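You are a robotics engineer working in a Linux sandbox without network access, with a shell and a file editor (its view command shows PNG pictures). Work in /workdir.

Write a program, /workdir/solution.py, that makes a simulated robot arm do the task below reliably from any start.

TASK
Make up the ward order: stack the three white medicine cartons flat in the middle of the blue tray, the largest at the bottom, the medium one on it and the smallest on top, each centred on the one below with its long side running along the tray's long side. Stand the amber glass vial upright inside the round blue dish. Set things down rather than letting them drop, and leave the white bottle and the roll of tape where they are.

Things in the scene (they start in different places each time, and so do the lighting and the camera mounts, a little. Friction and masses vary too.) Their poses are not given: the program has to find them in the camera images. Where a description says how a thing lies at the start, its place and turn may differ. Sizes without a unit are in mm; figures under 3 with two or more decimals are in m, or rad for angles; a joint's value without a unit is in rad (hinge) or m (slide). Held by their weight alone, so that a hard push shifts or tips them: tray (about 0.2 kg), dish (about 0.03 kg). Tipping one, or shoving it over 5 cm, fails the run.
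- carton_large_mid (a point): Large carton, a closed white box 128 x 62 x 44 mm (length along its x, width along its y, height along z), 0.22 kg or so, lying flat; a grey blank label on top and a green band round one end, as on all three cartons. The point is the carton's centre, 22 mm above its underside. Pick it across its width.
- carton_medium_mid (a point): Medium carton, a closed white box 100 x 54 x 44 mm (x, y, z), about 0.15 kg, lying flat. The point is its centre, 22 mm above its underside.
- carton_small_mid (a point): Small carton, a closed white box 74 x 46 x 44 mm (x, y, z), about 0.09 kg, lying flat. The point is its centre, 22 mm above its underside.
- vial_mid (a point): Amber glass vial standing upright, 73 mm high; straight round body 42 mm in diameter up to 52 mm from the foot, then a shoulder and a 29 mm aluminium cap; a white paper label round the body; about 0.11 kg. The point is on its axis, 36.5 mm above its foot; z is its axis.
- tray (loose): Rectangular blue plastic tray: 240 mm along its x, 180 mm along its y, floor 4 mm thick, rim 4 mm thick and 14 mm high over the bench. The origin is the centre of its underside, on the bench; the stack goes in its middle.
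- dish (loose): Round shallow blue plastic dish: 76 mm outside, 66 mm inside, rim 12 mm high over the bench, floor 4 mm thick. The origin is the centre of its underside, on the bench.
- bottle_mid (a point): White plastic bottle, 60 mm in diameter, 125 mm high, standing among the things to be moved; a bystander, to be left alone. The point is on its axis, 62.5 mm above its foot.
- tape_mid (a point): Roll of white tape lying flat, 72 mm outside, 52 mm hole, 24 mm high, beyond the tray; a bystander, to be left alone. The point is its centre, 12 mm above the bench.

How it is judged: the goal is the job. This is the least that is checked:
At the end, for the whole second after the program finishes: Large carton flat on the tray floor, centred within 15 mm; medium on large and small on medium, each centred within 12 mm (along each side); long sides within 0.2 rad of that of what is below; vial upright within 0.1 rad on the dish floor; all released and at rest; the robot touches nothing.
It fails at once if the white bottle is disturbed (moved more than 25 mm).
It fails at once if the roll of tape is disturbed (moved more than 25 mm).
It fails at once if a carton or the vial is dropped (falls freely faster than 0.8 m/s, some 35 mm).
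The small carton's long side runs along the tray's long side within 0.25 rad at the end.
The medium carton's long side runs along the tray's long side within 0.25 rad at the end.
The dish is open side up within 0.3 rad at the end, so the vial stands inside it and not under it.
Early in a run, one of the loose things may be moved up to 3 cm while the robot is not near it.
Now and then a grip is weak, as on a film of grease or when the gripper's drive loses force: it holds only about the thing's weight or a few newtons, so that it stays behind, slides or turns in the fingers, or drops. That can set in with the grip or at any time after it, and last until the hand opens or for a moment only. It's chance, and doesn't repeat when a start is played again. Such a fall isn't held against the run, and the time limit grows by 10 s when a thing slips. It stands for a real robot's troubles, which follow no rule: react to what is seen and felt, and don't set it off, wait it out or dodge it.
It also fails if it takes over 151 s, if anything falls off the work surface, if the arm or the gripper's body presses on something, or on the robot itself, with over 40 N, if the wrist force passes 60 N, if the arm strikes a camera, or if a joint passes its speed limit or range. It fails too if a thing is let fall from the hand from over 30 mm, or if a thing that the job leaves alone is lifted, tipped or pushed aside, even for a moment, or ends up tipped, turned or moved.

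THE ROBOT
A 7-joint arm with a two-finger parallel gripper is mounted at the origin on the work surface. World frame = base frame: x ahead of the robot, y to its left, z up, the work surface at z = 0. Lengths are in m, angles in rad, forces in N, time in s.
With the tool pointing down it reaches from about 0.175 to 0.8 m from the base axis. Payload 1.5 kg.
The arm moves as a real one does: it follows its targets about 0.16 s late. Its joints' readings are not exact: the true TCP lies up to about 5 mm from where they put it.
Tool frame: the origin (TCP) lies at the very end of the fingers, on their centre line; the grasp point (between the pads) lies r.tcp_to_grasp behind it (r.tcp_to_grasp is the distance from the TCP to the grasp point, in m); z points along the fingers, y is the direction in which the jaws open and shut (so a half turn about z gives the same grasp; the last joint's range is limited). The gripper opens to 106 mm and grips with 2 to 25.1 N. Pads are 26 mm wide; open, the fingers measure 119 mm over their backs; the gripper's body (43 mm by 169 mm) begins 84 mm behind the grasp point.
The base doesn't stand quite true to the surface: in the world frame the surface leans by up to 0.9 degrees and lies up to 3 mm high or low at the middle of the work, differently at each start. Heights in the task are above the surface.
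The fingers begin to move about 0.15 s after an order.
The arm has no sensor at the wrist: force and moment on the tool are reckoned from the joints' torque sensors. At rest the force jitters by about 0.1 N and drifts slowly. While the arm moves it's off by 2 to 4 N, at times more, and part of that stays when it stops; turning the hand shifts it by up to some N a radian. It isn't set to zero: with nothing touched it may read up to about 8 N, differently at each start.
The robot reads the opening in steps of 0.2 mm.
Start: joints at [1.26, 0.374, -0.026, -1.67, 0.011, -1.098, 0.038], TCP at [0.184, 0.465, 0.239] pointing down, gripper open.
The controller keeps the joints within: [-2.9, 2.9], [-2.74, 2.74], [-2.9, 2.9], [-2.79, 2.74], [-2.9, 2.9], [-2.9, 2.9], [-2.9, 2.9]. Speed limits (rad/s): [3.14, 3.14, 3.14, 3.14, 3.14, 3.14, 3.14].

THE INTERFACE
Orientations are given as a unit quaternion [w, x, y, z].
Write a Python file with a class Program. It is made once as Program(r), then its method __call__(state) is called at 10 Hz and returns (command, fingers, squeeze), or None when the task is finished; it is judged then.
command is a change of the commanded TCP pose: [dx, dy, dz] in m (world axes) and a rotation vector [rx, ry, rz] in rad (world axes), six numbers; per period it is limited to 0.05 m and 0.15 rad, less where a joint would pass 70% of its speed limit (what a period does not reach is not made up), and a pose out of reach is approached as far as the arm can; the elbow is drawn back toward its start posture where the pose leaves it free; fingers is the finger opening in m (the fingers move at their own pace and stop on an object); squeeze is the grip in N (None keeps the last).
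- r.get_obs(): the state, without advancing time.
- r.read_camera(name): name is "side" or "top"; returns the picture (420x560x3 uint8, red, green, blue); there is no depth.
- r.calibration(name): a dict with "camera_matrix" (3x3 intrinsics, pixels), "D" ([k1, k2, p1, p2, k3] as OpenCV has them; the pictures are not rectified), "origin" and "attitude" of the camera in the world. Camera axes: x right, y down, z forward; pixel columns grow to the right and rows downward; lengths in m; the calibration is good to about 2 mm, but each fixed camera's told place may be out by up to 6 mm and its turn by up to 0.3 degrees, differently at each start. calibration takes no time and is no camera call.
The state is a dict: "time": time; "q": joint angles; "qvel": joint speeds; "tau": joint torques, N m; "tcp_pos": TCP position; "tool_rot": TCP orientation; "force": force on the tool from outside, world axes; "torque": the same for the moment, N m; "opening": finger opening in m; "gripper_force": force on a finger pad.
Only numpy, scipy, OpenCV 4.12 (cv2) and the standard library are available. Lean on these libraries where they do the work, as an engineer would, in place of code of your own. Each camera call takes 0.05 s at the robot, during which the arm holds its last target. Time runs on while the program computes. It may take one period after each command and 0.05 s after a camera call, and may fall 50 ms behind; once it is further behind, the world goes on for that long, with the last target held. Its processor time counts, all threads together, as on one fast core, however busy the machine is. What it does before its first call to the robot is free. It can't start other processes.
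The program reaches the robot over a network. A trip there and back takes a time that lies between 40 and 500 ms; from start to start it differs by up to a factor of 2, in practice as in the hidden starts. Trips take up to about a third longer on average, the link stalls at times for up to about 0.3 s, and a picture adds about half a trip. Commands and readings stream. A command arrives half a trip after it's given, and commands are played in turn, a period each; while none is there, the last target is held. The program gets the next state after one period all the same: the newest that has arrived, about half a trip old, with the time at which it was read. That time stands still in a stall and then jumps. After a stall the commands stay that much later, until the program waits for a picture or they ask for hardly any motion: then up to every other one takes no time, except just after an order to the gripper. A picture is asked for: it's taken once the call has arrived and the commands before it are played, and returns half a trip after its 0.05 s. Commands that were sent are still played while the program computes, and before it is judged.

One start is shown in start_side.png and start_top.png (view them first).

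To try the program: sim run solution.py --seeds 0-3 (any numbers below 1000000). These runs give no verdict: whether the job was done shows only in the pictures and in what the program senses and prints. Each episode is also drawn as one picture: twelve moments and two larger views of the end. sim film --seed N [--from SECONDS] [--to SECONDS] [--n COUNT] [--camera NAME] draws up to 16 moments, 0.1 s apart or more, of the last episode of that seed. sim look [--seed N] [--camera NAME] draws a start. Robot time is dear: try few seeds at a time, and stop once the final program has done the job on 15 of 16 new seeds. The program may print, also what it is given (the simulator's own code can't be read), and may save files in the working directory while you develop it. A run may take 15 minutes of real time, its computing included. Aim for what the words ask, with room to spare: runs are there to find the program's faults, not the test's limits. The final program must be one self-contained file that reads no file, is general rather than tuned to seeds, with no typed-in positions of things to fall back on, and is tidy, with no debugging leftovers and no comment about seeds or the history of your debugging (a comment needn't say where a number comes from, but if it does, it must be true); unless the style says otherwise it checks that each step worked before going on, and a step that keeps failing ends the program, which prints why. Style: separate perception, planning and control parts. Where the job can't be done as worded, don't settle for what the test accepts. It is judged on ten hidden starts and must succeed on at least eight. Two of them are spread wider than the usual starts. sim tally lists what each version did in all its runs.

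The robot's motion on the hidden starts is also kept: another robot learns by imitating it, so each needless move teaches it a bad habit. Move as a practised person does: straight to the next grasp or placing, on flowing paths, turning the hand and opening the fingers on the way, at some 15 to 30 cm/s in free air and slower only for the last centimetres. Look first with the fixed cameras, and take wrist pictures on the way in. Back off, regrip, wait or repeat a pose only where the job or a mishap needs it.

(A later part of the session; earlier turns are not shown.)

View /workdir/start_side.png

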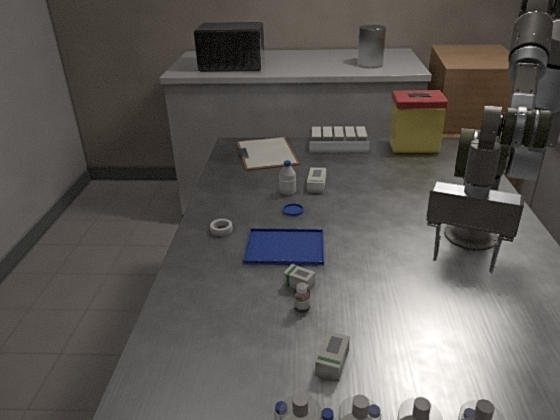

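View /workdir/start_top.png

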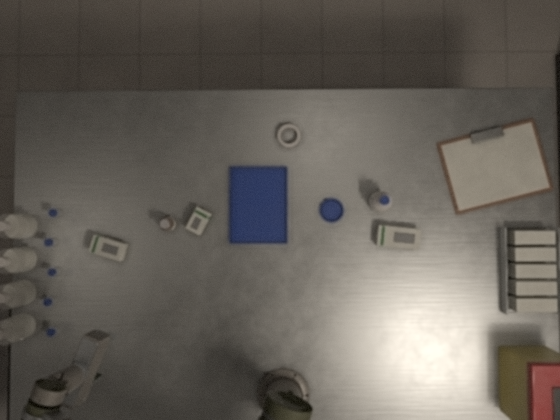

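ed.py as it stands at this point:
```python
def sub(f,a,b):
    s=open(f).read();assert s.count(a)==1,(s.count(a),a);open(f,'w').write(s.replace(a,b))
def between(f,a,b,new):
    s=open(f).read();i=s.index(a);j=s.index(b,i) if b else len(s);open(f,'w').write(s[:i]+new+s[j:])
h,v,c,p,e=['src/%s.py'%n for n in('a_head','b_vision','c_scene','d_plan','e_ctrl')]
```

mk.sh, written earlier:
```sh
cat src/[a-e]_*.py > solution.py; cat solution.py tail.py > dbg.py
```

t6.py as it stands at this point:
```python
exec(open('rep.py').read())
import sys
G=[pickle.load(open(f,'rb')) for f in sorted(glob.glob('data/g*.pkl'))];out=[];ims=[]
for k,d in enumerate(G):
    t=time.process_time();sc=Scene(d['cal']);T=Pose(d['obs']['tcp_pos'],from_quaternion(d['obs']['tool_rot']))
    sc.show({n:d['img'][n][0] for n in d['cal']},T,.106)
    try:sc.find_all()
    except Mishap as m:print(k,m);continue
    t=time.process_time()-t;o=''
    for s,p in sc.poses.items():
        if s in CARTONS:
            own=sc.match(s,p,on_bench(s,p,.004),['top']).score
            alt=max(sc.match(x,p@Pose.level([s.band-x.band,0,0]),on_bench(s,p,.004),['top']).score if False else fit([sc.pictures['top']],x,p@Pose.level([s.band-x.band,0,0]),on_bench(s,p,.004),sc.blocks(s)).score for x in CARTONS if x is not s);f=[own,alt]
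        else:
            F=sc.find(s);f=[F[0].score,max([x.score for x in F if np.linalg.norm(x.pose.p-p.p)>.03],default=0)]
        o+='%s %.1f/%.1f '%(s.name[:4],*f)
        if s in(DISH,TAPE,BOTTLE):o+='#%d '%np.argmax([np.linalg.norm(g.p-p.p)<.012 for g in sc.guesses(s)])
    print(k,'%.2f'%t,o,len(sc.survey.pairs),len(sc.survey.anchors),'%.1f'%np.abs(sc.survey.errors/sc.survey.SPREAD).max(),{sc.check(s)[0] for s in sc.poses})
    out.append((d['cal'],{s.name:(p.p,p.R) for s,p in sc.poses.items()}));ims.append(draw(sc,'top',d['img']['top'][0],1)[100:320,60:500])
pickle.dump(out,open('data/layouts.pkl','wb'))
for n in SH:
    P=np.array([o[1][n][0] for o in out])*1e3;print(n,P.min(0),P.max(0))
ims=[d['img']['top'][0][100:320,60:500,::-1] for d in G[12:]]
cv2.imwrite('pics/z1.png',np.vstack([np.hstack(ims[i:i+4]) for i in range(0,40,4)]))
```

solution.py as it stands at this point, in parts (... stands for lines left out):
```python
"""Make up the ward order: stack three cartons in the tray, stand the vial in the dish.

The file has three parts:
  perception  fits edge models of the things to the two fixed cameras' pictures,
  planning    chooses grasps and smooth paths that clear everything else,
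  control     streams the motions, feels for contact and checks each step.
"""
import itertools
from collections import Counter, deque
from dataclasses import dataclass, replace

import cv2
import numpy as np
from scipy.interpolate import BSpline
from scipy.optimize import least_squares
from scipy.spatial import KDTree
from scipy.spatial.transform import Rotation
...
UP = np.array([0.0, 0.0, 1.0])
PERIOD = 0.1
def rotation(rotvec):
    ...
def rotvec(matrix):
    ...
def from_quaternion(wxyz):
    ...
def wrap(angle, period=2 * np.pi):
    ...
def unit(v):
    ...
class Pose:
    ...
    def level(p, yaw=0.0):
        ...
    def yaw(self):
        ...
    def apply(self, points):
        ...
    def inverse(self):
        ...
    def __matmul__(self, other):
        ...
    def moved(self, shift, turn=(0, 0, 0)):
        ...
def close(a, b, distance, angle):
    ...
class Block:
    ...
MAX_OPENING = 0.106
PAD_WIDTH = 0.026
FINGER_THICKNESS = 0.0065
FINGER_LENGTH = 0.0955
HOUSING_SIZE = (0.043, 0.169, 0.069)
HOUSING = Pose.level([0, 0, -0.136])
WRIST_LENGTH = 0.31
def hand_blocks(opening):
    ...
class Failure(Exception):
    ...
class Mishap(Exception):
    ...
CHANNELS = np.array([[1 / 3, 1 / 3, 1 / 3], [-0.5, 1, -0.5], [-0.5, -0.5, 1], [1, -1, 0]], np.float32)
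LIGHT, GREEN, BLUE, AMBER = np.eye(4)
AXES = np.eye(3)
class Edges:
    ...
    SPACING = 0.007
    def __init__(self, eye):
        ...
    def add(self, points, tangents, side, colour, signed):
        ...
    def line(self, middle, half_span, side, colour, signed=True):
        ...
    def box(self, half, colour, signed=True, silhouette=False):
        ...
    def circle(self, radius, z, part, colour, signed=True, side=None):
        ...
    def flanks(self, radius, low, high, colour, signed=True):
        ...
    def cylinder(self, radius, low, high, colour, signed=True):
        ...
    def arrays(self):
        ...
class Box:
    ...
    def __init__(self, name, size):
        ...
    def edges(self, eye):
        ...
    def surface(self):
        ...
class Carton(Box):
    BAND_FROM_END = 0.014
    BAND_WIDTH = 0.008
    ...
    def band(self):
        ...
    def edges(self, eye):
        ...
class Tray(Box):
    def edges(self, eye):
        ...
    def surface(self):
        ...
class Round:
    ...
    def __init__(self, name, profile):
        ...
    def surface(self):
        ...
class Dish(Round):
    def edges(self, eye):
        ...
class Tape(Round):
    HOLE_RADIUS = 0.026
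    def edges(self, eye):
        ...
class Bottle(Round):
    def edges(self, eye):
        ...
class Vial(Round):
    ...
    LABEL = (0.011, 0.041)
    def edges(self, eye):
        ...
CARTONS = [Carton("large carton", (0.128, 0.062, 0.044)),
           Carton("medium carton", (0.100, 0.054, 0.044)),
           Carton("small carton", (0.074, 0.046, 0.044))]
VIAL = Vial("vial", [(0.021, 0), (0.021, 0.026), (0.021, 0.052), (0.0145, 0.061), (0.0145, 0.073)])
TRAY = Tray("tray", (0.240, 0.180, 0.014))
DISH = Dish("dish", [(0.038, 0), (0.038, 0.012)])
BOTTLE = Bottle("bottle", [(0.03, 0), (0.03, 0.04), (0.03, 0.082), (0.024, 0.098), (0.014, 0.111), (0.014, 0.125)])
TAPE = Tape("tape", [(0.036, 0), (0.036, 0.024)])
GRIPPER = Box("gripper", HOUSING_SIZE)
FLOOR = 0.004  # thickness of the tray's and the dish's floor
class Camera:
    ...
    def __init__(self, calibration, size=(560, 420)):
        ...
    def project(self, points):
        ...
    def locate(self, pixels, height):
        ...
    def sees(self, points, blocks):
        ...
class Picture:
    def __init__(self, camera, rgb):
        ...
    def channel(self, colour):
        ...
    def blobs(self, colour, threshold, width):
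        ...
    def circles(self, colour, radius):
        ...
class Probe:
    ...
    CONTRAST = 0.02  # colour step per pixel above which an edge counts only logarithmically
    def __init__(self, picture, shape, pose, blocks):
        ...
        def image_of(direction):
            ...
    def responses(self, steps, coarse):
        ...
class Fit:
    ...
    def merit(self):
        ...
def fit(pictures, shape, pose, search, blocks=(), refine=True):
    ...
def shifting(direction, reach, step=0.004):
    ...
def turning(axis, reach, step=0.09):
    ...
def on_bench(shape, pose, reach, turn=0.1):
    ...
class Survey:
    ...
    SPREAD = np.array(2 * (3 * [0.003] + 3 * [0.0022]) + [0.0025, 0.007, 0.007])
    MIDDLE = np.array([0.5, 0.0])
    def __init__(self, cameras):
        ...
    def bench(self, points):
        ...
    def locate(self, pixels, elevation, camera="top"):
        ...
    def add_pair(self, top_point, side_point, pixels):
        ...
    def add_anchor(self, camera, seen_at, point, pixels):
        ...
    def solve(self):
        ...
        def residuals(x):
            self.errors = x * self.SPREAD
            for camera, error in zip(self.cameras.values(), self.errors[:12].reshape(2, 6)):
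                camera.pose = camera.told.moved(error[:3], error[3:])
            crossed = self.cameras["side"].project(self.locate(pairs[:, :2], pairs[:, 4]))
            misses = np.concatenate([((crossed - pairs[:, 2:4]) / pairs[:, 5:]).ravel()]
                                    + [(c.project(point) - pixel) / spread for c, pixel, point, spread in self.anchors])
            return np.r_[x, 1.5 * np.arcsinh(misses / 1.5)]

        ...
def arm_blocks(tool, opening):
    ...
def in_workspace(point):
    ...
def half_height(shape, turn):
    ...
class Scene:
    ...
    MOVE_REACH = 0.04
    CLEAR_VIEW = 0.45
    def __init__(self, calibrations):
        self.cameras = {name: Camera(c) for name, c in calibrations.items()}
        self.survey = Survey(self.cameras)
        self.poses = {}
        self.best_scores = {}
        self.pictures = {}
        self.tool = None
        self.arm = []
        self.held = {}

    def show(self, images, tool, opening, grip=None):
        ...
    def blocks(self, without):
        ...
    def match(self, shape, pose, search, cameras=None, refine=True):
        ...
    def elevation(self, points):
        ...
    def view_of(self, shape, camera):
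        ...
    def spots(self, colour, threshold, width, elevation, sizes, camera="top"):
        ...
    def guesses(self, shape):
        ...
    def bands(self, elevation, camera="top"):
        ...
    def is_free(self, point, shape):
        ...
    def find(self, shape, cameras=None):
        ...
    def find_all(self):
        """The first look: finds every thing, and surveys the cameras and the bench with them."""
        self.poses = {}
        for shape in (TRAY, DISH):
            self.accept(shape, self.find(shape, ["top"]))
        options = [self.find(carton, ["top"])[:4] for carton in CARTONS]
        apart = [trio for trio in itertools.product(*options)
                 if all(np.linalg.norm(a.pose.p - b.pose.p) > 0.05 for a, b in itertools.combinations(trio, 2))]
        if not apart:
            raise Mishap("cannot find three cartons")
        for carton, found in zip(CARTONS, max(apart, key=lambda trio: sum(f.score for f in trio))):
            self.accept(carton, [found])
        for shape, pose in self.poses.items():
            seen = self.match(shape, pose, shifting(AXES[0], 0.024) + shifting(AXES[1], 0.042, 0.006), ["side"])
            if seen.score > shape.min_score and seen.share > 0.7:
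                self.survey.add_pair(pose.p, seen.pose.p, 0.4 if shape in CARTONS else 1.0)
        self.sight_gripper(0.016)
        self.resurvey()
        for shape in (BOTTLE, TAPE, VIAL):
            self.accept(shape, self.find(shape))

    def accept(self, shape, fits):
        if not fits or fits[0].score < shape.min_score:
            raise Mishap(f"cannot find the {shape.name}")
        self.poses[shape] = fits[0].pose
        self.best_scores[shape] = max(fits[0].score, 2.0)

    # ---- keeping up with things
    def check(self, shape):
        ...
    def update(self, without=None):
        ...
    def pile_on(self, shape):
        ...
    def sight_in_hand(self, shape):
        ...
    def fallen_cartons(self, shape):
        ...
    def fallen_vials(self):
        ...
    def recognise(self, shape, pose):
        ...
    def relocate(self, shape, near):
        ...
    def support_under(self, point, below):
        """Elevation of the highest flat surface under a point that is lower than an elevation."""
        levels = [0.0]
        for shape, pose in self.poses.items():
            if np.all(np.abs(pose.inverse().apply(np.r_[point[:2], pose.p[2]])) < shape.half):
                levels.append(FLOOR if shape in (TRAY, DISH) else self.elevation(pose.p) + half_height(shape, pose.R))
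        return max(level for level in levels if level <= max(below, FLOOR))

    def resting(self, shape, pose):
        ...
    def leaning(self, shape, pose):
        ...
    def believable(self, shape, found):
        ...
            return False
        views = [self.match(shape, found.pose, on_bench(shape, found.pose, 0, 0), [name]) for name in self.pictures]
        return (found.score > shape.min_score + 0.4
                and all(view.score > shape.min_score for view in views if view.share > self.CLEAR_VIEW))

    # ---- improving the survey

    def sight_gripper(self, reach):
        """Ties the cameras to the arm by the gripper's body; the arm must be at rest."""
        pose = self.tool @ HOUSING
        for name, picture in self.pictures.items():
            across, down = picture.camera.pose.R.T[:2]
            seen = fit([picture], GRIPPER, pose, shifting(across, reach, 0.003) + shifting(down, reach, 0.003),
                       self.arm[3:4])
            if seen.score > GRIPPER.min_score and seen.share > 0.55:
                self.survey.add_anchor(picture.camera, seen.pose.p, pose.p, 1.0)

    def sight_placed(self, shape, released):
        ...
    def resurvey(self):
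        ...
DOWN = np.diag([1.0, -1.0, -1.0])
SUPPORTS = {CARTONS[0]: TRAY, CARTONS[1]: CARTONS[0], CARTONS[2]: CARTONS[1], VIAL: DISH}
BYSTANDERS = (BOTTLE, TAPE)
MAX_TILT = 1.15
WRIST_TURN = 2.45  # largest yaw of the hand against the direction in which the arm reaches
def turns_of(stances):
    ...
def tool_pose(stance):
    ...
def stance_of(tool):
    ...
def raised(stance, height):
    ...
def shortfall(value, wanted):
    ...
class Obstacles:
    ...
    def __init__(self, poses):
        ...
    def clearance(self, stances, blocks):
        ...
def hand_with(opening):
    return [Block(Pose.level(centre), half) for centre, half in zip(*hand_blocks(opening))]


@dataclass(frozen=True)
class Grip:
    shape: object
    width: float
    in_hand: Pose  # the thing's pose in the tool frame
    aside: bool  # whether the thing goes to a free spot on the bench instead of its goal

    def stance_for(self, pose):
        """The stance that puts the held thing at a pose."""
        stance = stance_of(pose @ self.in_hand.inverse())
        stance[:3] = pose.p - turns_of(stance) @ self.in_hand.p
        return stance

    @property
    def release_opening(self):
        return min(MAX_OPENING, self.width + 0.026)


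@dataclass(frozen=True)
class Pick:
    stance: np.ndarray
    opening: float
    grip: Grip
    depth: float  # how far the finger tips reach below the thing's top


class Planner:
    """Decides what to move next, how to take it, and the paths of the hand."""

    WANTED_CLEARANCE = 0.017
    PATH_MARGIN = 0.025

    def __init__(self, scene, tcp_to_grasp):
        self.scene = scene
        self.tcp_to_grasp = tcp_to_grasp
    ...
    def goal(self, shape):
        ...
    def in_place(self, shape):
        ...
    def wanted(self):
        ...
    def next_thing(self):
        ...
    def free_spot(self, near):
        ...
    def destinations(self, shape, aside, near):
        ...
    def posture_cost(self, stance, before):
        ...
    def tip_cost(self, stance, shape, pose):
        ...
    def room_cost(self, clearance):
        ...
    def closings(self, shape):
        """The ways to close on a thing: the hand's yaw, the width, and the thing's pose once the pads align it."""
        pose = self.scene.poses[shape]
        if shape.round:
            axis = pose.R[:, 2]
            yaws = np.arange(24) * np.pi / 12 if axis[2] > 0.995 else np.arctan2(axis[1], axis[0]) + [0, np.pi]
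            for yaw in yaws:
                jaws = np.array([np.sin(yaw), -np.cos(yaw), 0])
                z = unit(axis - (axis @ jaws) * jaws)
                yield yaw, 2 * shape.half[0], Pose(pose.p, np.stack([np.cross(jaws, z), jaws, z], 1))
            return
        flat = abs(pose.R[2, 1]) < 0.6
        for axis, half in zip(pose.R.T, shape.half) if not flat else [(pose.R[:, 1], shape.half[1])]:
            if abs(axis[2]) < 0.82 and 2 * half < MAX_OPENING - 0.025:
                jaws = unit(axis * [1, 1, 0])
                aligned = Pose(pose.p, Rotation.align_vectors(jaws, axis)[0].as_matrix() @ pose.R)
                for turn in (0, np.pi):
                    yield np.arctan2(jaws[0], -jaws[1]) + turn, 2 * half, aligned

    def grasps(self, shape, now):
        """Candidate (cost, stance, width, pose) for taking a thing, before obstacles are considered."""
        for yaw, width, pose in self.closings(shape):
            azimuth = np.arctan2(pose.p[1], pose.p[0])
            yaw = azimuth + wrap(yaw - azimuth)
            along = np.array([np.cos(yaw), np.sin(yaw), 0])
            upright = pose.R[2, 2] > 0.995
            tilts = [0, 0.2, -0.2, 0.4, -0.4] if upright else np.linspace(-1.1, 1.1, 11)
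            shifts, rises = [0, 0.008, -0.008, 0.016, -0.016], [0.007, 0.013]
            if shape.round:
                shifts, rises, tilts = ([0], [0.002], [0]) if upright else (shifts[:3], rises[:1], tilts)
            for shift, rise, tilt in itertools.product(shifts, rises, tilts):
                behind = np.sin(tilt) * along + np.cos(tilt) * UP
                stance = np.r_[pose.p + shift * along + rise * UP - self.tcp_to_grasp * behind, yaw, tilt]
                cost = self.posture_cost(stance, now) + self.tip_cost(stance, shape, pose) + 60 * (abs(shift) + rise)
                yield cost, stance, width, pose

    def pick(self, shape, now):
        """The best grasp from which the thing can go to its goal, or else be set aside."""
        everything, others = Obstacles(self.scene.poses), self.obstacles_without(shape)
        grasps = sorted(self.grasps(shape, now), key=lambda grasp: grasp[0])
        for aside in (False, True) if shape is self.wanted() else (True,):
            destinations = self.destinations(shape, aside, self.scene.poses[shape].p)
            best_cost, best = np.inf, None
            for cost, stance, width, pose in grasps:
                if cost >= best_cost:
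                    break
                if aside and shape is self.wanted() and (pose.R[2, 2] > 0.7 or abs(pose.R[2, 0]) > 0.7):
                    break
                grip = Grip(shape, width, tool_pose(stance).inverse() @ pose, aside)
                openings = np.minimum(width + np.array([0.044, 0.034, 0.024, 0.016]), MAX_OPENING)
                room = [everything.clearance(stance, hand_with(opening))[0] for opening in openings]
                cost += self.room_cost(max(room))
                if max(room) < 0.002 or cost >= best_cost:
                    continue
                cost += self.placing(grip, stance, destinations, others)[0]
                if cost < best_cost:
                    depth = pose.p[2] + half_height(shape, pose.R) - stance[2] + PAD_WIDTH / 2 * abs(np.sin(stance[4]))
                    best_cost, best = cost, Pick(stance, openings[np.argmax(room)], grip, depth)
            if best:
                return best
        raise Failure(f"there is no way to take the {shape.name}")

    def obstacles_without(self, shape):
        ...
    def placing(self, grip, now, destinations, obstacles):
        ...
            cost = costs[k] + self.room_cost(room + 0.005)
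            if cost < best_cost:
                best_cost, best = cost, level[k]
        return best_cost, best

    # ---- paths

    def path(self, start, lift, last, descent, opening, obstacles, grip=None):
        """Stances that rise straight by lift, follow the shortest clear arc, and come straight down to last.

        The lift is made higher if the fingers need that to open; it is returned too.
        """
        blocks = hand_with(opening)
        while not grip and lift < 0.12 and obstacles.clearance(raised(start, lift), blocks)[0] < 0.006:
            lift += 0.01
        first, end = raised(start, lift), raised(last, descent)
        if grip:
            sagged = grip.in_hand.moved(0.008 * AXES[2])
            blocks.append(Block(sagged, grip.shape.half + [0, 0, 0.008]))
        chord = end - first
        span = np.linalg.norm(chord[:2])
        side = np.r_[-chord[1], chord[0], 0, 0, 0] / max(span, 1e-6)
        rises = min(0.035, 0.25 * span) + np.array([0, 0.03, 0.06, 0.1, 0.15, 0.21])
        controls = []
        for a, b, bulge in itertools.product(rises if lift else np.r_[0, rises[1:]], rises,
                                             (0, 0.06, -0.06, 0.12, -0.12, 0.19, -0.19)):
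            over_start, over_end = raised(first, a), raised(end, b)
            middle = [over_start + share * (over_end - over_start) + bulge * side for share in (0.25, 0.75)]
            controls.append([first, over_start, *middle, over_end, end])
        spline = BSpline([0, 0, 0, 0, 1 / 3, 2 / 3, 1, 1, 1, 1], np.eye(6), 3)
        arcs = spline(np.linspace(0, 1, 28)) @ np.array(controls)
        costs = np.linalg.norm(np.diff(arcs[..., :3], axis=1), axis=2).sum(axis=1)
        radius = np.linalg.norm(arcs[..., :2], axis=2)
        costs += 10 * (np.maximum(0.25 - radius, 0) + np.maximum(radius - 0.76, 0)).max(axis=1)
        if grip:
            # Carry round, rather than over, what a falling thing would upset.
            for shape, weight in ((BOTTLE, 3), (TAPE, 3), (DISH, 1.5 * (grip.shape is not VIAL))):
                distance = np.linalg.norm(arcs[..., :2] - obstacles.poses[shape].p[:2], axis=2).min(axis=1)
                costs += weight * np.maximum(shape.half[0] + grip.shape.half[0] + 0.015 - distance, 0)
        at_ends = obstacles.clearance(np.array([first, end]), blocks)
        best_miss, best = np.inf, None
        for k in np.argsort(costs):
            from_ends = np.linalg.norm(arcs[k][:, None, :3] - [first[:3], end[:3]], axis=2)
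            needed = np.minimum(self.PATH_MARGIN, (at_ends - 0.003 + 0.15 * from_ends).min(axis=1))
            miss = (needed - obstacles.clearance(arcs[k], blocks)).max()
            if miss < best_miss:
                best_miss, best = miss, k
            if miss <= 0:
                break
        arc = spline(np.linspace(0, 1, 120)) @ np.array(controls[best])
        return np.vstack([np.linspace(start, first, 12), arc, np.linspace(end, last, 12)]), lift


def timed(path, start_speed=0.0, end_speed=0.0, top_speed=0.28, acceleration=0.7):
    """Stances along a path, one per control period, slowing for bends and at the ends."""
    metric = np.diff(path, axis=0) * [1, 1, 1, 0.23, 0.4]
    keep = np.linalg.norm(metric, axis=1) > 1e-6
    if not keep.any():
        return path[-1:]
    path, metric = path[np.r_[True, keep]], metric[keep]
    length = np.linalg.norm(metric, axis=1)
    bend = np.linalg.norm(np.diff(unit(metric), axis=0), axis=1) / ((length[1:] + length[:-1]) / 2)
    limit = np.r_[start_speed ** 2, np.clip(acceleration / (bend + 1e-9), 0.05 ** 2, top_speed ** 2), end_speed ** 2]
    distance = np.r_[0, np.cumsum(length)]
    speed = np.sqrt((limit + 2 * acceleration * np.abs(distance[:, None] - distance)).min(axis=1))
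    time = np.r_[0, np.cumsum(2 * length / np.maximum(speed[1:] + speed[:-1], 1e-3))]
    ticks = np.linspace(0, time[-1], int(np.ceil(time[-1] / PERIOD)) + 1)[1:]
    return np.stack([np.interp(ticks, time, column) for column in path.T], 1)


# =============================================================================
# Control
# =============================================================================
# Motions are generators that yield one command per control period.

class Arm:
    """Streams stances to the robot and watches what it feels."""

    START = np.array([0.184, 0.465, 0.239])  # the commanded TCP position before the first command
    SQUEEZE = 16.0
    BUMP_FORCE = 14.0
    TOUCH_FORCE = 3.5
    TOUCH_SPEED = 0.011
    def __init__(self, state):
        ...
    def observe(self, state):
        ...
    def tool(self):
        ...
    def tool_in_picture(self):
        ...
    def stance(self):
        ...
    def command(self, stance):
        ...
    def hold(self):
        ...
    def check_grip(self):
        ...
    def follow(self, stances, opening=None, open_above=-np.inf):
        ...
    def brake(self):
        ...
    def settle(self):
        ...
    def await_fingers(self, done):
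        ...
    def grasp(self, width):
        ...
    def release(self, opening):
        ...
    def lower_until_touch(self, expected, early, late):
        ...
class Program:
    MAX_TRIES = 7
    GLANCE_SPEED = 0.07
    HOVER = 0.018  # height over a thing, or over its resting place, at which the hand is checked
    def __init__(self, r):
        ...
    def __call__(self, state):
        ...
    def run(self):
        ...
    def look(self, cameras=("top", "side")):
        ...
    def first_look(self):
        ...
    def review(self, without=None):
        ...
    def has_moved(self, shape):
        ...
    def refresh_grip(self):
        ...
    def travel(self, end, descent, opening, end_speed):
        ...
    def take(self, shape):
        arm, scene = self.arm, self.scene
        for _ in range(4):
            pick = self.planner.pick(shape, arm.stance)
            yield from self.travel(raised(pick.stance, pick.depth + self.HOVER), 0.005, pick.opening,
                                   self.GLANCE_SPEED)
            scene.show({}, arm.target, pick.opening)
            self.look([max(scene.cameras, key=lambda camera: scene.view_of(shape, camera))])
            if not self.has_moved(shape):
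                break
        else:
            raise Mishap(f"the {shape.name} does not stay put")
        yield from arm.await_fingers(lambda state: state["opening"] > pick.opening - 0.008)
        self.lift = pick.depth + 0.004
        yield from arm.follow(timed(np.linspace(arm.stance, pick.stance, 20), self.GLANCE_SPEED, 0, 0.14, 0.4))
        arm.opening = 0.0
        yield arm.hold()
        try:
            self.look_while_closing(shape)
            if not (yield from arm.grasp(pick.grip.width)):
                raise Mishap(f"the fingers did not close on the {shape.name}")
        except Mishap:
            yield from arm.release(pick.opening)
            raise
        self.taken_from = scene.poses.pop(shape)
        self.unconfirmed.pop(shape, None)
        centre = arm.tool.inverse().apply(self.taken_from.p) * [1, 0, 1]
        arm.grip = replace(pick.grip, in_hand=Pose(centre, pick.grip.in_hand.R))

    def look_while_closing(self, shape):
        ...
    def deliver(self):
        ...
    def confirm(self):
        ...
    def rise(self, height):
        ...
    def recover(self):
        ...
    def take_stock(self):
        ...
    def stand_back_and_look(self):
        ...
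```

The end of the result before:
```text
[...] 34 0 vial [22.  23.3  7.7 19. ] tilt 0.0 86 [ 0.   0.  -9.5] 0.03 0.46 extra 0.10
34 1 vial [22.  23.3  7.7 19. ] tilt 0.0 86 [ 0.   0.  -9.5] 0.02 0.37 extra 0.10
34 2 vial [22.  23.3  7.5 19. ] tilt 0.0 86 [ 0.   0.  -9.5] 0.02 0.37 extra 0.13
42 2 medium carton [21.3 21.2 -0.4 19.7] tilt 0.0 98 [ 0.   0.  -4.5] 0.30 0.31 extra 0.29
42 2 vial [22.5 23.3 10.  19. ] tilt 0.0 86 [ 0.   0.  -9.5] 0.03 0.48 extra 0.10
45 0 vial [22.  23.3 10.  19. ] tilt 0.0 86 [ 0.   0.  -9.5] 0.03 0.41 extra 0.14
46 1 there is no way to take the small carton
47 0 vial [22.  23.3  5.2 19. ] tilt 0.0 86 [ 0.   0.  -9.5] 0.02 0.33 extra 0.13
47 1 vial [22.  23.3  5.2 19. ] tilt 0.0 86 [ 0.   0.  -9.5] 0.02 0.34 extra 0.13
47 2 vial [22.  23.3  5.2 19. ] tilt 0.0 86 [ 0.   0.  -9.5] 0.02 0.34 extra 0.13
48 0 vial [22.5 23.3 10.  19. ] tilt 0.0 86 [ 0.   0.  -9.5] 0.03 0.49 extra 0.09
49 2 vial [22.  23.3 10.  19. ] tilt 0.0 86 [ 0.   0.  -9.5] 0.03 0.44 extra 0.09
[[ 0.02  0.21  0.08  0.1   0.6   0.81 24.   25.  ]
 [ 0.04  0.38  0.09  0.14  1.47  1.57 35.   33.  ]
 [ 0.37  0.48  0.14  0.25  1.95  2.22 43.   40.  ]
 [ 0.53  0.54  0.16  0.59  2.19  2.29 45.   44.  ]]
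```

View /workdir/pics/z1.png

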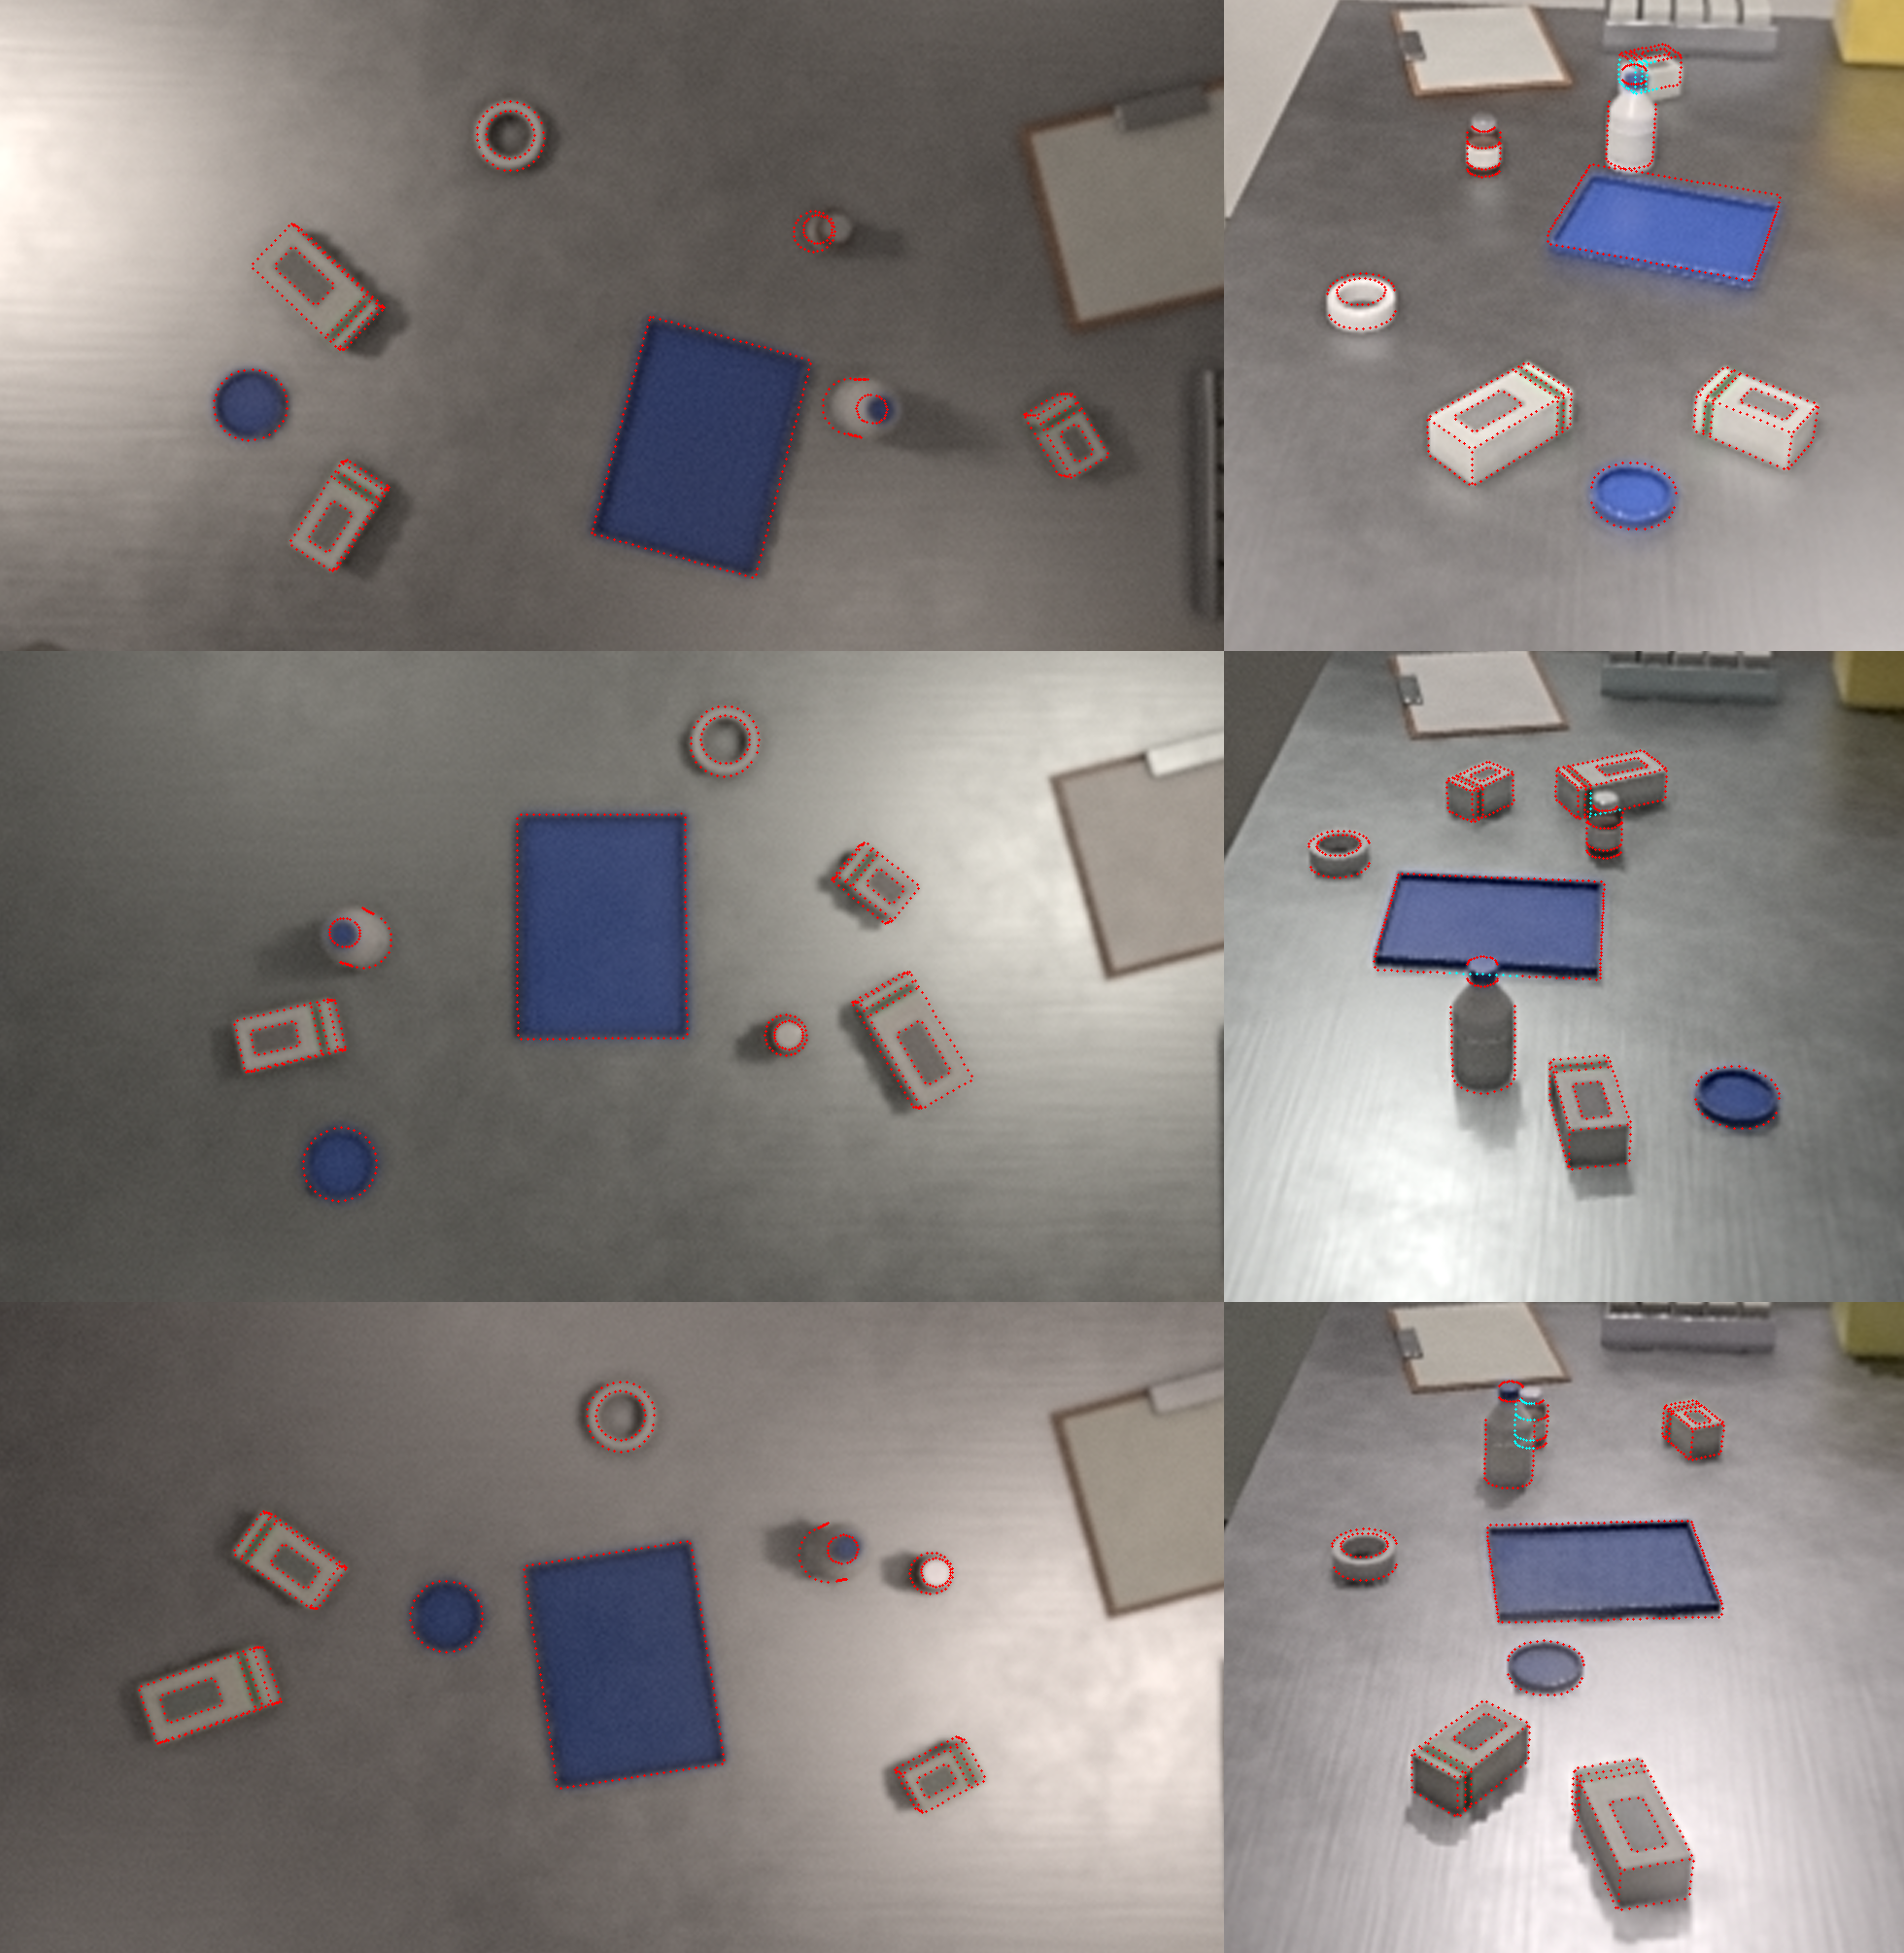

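```bash
cd /workdir; python3 - <<'E'
from ed import *
between(c,'        for shape, pose in self.poses.items():\n            seen = self.match(shape, pose, shifting','    def accept','''        for shape in (BOTTLE, TAPE, VIAL):
            self.poses.update((shape, f.pose) for f in self.find(shape, ["top"])[:1])
        self.sight_gripper(0.018)
        for reach in (0.024, 0.008):
            self.sight_pairs(reach)
            self.resurvey()
        for shape in (BOTTLE, TAPE, VIAL):
            self.accept(shape, self.find(shape))

''')
sub(c,'    def sight_gripper(','''    def sight_pairs(self, reach):
        """Ties the cameras to each other by the things that both see well."""
        self.survey.pairs.clear()
        for shape, pose in self.poses.items():
            seen = self.match(shape, pose, shifting(AXES[0], reach) + shifting(AXES[1], 1.7 * reach, 0.006), ["side"])
            if seen.score > 1.5 and seen.share > 0.75:
                self.survey.add_pair(pose.p, seen.pose.p, 0.4 if shape in CARTONS else 0.9)

    def sight_gripper(''')
sub(c,'''        self.poses = {}
        for shape in (TRAY''','''        self.poses = {}
        self.survey.anchors.clear()
        for shape in (TRAY''')
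sub(c,'''return np.r_[x, 1.5 * np.arcsinh(misses / 1.5)]''','''softened = misses / (1 + (misses / 2) ** 2) ** 0.25  # large misses count only linearly
            return np.r_[x, softened]''')
between(p,'    def path(self','def timed','''    def path(self, start, lift, last, descent, opening, obstacles, grip=None):
        """Stances that rise straight by lift, follow the shortest clear arc, and come straight down to last.

        The lift is made higher if the fingers need that to open; it is returned too.
        """
        blocks = hand_with(opening)
        while not grip and lift < 0.12 and obstacles.clearance(raised(start, lift), blocks)[0] < 0.006:
            lift += 0.01
        if grip:
            blocks.append(Block(grip.in_hand.moved(self.SAG / 2 * AXES[2]), grip.shape.half + self.SAG / 2 * UP))
        ends = np.array([raised(start, lift), raised(last, descent)])
        at_ends = obstacles.clearance(ends, blocks)
        least_rise = min(0.035, 0.25 * np.linalg.norm(ends[1, :2] - ends[0, :2]))

        def candidate(up, down, bulge, samples=30):
            return arc(*ends, least_rise * bool(lift) + self.RISES[up], least_rise + self.RISES[down], bulge, samples)

        def entry(*key):
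            return self.arc_cost(np.vstack([ends[0], candidate(*key), ends[1]]), obstacles, grip), key

        # Best-first search: an arc that comes too near something is raised at that end.
        queue = sorted(entry(0, 0, bulge) for bulge in self.BULGES)
        misses = {}
        while queue:
            key = up, down, bulge = heapq.heappop(queue)[1]
            if key in misses:
                continue
            stances = candidate(*key)
            from_ends = np.linalg.norm(stances[:, None, :2] - ends[:, :2], axis=2)
            needed = np.minimum(self.PATH_MARGIN, (at_ends - 0.002 + 0.15 * from_ends).min(axis=1))
            miss = needed - obstacles.clearance(stances, blocks)
            misses[key] = miss.max()
            if miss.max() <= 0:
                break
            where = miss.argmax() / len(miss)
            if where < 0.7 and up + 1 < len(self.RISES):
                heapq.heappush(queue, entry(up + 1, down, bulge))
            if where > 0.3 and down + 1 < len(self.RISES):
                heapq.heappush(queue, entry(up, down + 1, bulge))
        best = candidate(*min(misses, key=misses.get), samples=120)
        return np.vstack([np.linspace(start, best[0], 12), best, np.linspace(best[-1], last, 12)]), lift

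    def arc_cost(self, stances, obstacles, grip):
        """Length, with penalties for leaving the arm's easy reach and for carrying over what a fall would upset."""
        cost = np.linalg.norm(np.diff(stances[:, :3], axis=0), axis=1).sum()
        radius = np.linalg.norm(stances[:, :2], axis=1)
        cost += 10 * (max(0, 0.25 - radius.min()) + max(0, radius.max() - 0.76))
        if grip:
            for shape, weight in ((BOTTLE, 3), (TAPE, 3), (DISH, 1.5 * (grip.shape is not VIAL))):
                distance = np.linalg.norm(stances[:, :2] - obstacles.poses[shape].p[:2], axis=1).min()
                cost += weight * max(0, shape.half[0] + grip.shape.half[0] + 0.015 - distance)
        return cost


def arc(first, last, rise, fall, bulge, samples):
    """Stances on a spline that leaves first upward and meets last from above, bowed sideways by bulge."""
    over_first, over_last = raised(first, rise), raised(last, fall)
    chord = over_last - over_first
    side = bulge * unit(np.r_[-chord[1], chord[0], 0, 0, 0])
    # A high arc keeps its corners small, so that it starts above whatever stands next to its ends.
    controls = [raised(first, max(0, rise - 0.065)), over_first, over_first + 0.25 * chord + side,
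                over_first + 0.75 * chord + side, over_last, raised(last, max(0, fall - 0.065))]
    return BSpline([0, 0, 0, 0, 1 / 3, 2 / 3, 1, 1, 1, 1], np.array(controls), 3)(np.linspace(0, 1, samples))


''')
sub(p,'    PATH_MARGIN = 0.025\n','''    PATH_MARGIN = 0.025
    SAG = 0.014  # room left under a carried thing, should it slide
    RISES = (0, 0.015, 0.03, 0.05, 0.08, 0.12, 0.17)
    BULGES = (0, 0.06, -0.06, 0.12, -0.12, 0.19, -0.19)
''')
sub(h,'import itertools','import heapq\nimport itertools')
sub(p,'''        flat = abs(pose.R[2, 1]) < 0.6
        for axis, half in zip(pose.R.T, shape.half) if not flat else [(pose.R[:, 1], shape.half[1])]:
''','''        for axis, half in zip(pose.R.T, shape.half):
''')
sub(p,'[0.007, 0.013]','[0.007, 0.013, 0.018]')
sub(p,'                yield cost, stance, width, pose','                yield cost + 4 * (width > 2 * shape.half[1]), stance, width, pose')
sub(p,'''Pick(stance, openings[np.argmax(room)], grip, depth)''','Pick(stance, openings[np.argmax(room)], grip, depth, max(room))')
sub(p,"below the thing's top\n","below the thing's top\n    clearance: float\n")
sub(p,'0.034, 0.024, 0.016]','0.034, 0.026, 0.019, 0.012]')
sub(e,'''        yield from arm.follow(timed(np.linspace(arm.stance, pick.stance, 20), self.GLANCE_SPEED, 0, 0.14, 0.4))
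''','''        speed = 0.14 if pick.clearance > 0.007 else 0.02
        yield from arm.follow(timed(np.linspace(arm.stance, pick.stance, 20), min(speed, self.GLANCE_SPEED), 0,
                                    speed, 0.4))
''')
sub(p,'np.clip(acceleration / (bend + 1e-9), 0.05 ** 2, top_speed ** 2)','np.clip(acceleration / (bend + 1e-9), 0.05 ** 2, top_speed ** 2)') 
sub('t6.py',"{sc.check(s)[0] for s in sc.poses})","{sc.check(s)[0] for s in sc.poses},'DIS',np.array([np.linalg.norm(sc.match(s,p,on_bench(s,p,.016),['top']).pose.p-sc.check(s)[1].p) for s,p in sc.poses.items()])*1e3)")
E
sh mk.sh; python3 t8.py; python3 t6.py | sed 's/tray.*vial//'
```

```text
11 0 large carton [16.2 13.3 56.6 40. ] tilt -0.2 96 [ 6.4 -0.  -3.1] 0.09 0.10 extra 0.36
14 0 medium carton [17.8 16.4 18.  18.3] tilt 0.2 98 [-6.4  0.  -3.1] 0.15 0.01 extra 0.13
14 1 medium carton [13.  10.7  5.4 17.6] tilt 0.2 80 [-14.3   0.   -1.5] 0.23 0.01 extra 0.15
14 2 medium carton [ 5.8  4.9  8.4 17.6] tilt 0.2 66 [-14.3   0.   -1.5] 0.28 0.02 extra 0.15
15 1 large carton [20.  28.4  8.9 40.2] tilt 0.0 106 [ 0.   0.  -4.5] 0.02 0.01 extra 0.09
23 2 medium carton [22.  21.6  7.6 19.7] tilt 0.0 98 [ 0.   0.  -4.5] 0.09 0.02 extra 0.21
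28 1 small carton [22.  21.6  7.5 19.7] tilt 0.0 90 [ 0.   0.  -4.5] 0.08 0.05 extra 0.26
29 0 medium carton [13.  12.9 18.  21.5] tilt 0.4 80 [-2.3  0.   3.6] 0.24 0.02 extra 0.11
29 1 medium carton [11.3  8.3 10.5 17.6] tilt 0.2 80 [-14.3   0.   -1.5] 0.21 0.04 extra 0.15
29 2 medium carton [ 5.7 11.9 17.8 17.6] tilt 0.2 66 [-14.3   0.   -1.5] 0.23 0.03 extra 0.13
42 2 medium carton [21.3 21.3  3.2 19.7] tilt 0.0 98 [ 0.   0.  -4.5] 0.09 0.08 extra 0.27
[[ 0.03  0.02  0.08  0.13  0.59  0.81 24.   26.  ]
 [ 0.04  0.06  0.09  0.17  1.46  1.57 35.   35.  ]
 [ 0.17  0.2   0.16  0.29  1.95  2.25 43.   42.  ]
 [ 0.29  0.35  0.22  0.36  2.19  2.42 45.   47.  ]]
0 0.62  2.2/0.7  8 2 1.4 {'still'} DIS [1.2 1.5 0.7 0.3 0.5 2.6 2.7 0.3]
1 0.55  2.2/0.6  8 2 1.5 {'still'} DIS [1.3 0.6 0.6 0.  1.2 0.8 1.8 0.4]
2 0.52  2.2/0.6  7 2 1.2 {'still'} DIS [1.5 0.7 0.7 0.7 1.  0.  0.2 0.7]
3 0.41  1.9/0.8  8 2 1.0 {'still'} DIS [1.  1.9 1.1 0.4 0.3 4.9 1.9 0.3]
4 0.62  2.1/0.8  8 2 1.5 {'still'} DIS [1.8 0.9 0.4 1.  0.4 0.3 0.7 1.3]
5 0.52  2.0/0.5  8 2 0.7 {'still'} DIS [1.6 2.  0.5 0.3 0.  0.9 1.6 1.5]
6 0.53  2.1/0.5  8 2 0.9 {'still'} DIS [1.6 0.5 0.3 0.4 0.6 1.9 1.5 0. ]
7 0.60  2.0/0.6  8 2 1.6 {'still'} DIS [0.9 1.1 0.3 0.  0.3 1.7 1.2 0.3]
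8 0.49  1.9/0.8  8 2 0.7 {'still'} DIS [0.7 0.3 0.7 0.3 0.7 2.9 0.9 0.7]
9 0.42  2.1/0.6  8 2 1.5 {'still'} DIS [1.5 1.1 1.3 0.4 0.7 0.9 2.7 0.5]
10 0.53  2.0/0.6  8 2 1.1 {'still'} DIS [1.  1.2 0.9 0.5 0.3 0.7 2.5 0.6]
11 0.44  2.1/0.5  7 2 1.5 {'still'} DIS [0.9 0.8 0.4 0.5 0.3 0.5 0.5 0. ]
12 0.43  2.2/1.0  7 2 1.3 {'still'} DIS [1.1 1.  0.4 0.4 0.4 2.6 0.5 0.3]
13 0.43  2.0/0.7  8 2 0.8 {'still'} DIS [1.1 1.4 0.3 1.2 0.4 0.7 0.7 0. ]
14 0.46  1.5/0.0  8 1 1.2 {'still'} DIS [0.3 0.6 0.3 0.8 0.3 0.8 0.6 1.2]
15 0.45  1.9/0.7  8 2 1.1 {'still'} DIS [1.5 1.2 0.6 0.3 0.7 1.9 2.6 0.3]
16 0.56  1.9/0.5  8 2 1.0 {'still'} DIS [0.5 0.8 0.3 0.7 0.  0.5 1.4 0. ]
17 0.48  2.1/0.4  8 2 1.6 {'still'} DIS [1.  1.1 0.5 0.5 0.  1.5 0.  0.4]
18 0.51  2.2/0.6  7 2 0.5 {'still'} DIS [0.9 1.7 0.3 0.  0.4 0.7 1.1 0.6]
19 0.52  2.0/0.6  8 2 1.0 {'still'} DIS [1.2 0.3 0.5 0.4 0.4 2.8 0.  0.4]
20 0.46  2.1/0.6  8 2 1.1 {'still'} DIS [0.3 1.8 0.4 0.5 0.9 0.6 1.1 0.6]
21 0.62  2.0/0.5  8 2 1.2 {'still'} DIS [1.1 2.9 0.5 0.6 0.  2.4 0.6 1.3]
22 0.61  2.2/0.7  7 2 1.0 {'still'} DIS [0.9 1.2 0.4 0.3 0.3 0.3 0.3 0.7]
23 0.54  2.3/0.8  8 1 2.2 {'still'} DIS [1.  1.8 0.3 0.4 0.6 2.  0.  0.5]
24 0.37  2.0/0.9  7 2 1.0 {'still'} DIS [0.9 2.5 0.4 0.3 0.  2.3 1.2 0.6]
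25 0.48  1.8/0.5  8 2 1.0 {'still'} DIS [0.7 1.3 0.3 0.6 0.5 2.8 0.5 1.1]
26 0.60  2.3/0.3  8 2 1.2 {'still'} DIS [1.3 2.  0.6 0.3 1.3 0.  0.9 0.3]
27 0.58  2.1/0.6  8 2 0.5 {'still'} DIS [1.2 1.  0.8 0.5 1.  2.2 0.9 0. ]
28 0.52  2.2/0.5  4 2 1.0 {'still'} DIS [1.4 1.  0.7 0.5 0.  1.2 1.5 0.5]
29 0.56  2.1/0.3  8 2 1.5 {'still'} DIS [0.3 0.6 0.7 0.6 0.4 0.7 0.5 0.3]
30 0.55  2.1/0.6  8 2 1.1 {'still'} DIS [2.  1.2 0.4 0.3 0.3 1.5 0.5 0.4]
31 0.56  2.0/0.6  7 2 1.4 {'still'} DIS [1.3 1.2 2.7 0.5 0.  2.  0.  0.7]
32 0.57  2.0/0.6  8 2 1.3 {'still'} DIS [0.5 0.9 0.3 0.3 0.3 0.6 0.3 0.7]
33 0.52  1.9/0.4  8 2 1.4 {'still'} DIS [0.5 1.7 0.5 0.5 0.7 0.4 0.8 0.7]
34 0.58  2.1/0.5  8 2 1.4 {'still'} DIS [1.5 0.3 0.3 0.3 0.  0.8 0.3 0.5]
35 0.52  2.2/0.4  8 2 1.3 {'still'} DIS [1.4 0.9 0.5 0.9 0.6 0.6 0.3 0.4]
36 0.62  1.9/1.1  6 2 1.9 {'still'} DIS [1.2 0.  0.8 0.5 0.4 0.5 0.7 0.8]
37 0.61  1.9/0.8  8 2 1.2 {'still'} DIS [1.3 2.6 0.3 3.3 1.6 1.2 0.7 0.5]
38 0.41  2.3/0.5  8 2 1.1 {'still'} DIS [0.9 2.5 0.4 0.6 0.3 0.7 0.5 0.6]
39 0.53  2.1/0.6  8 2 1.1 {'still'} DIS [1.7 0.4 0.3 0.3 0.7 4.6 0.5 0.3]
40 0.47  2.1/0.5  8 2 0.8 {'still'} DIS [0.7 0.7 0.3 0.7 0.6 1.3 0.8 0.3]
41 0.45  2.2/0.5  8 2 1.1 {'still'} DIS [0.3 1.1 0.5 0.9 0.4 2.4 1.3 0.3]
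42 0.57  2.4/0.5  8 2 1.1 {'still'} DIS [1.5 2.3 0.4 0.3 0.4 0.7 1.4 0. ]
43 0.43  1.7/0.5  8 2 1.1 {'still'} DIS [0.8 2.2 0.3 0.5 0.7 2.9 0.9 0.4]
44 0.41  2.2/0.5  8 2 0.8 {'still'} DIS [1.1 2.3 0.4 0.3 0.7 0.5 0.3 0.3]
45 0.43  2.0/0.6  7 2 1.0 {'still'} DIS [1.2 0.9 0.  1.1 1.  0.4 0.4 0.5]
46 0.52  2.1/0.6  7 2 1.2 {'still'} DIS [1.  0.7 0.5 0.3 0.  2.  0.9 0.4]
47 0.60  2.0/0.6  8 2 1.5 {'still'} DIS [1.4 2.5 0.7 0.4 0.3 1.1 0.4 0.4]
48 0.37  2.0/0.5  8 2 1.0 {'still'} DIS [1.1 1.3 0.5 0.7 0.9 1.9 0.5 1.7]
49 0.36  2.2/0.8  8 2 0.5 {'still'} DIS [1.3 2.5 0.5 0.  0.5 2.6 1.8 0. ]
50 0.57  2.1/0.5  7 2 1.1 {'still'} DIS [0.9 0.4 0.3 0.3 0.4 1.5 0.9 0. ]
51 0.60  2.1/0.5  8 2 0.8 {'still'} DIS [1.6 1.  0.  1.  0.  1.  0.9 0.3]
large carton [ 388.  -512.1   17.5] [684.6 505.4  25.4]
medium carton [ 345.1 -501.1   15.5] [692.3 525.9  28.2]
small carton [ 347.7 -528.    16.6] [686.4 506.8  25.7]
vial [ 353.3 -531.3   30.8] [678.5 492.9  41.6]
tray [ 425.4 -134.2    3.8] [681.5 131.2   8.8]
dish [ 339.9 -536.5    0.1] [666.2 530.6  12.4]
bottle [ 415.4 -465.1   56.5] [682.6 476.   67.1]
tape [ 741.  -178.8    7.5] [899.3 184.   14.8]
```

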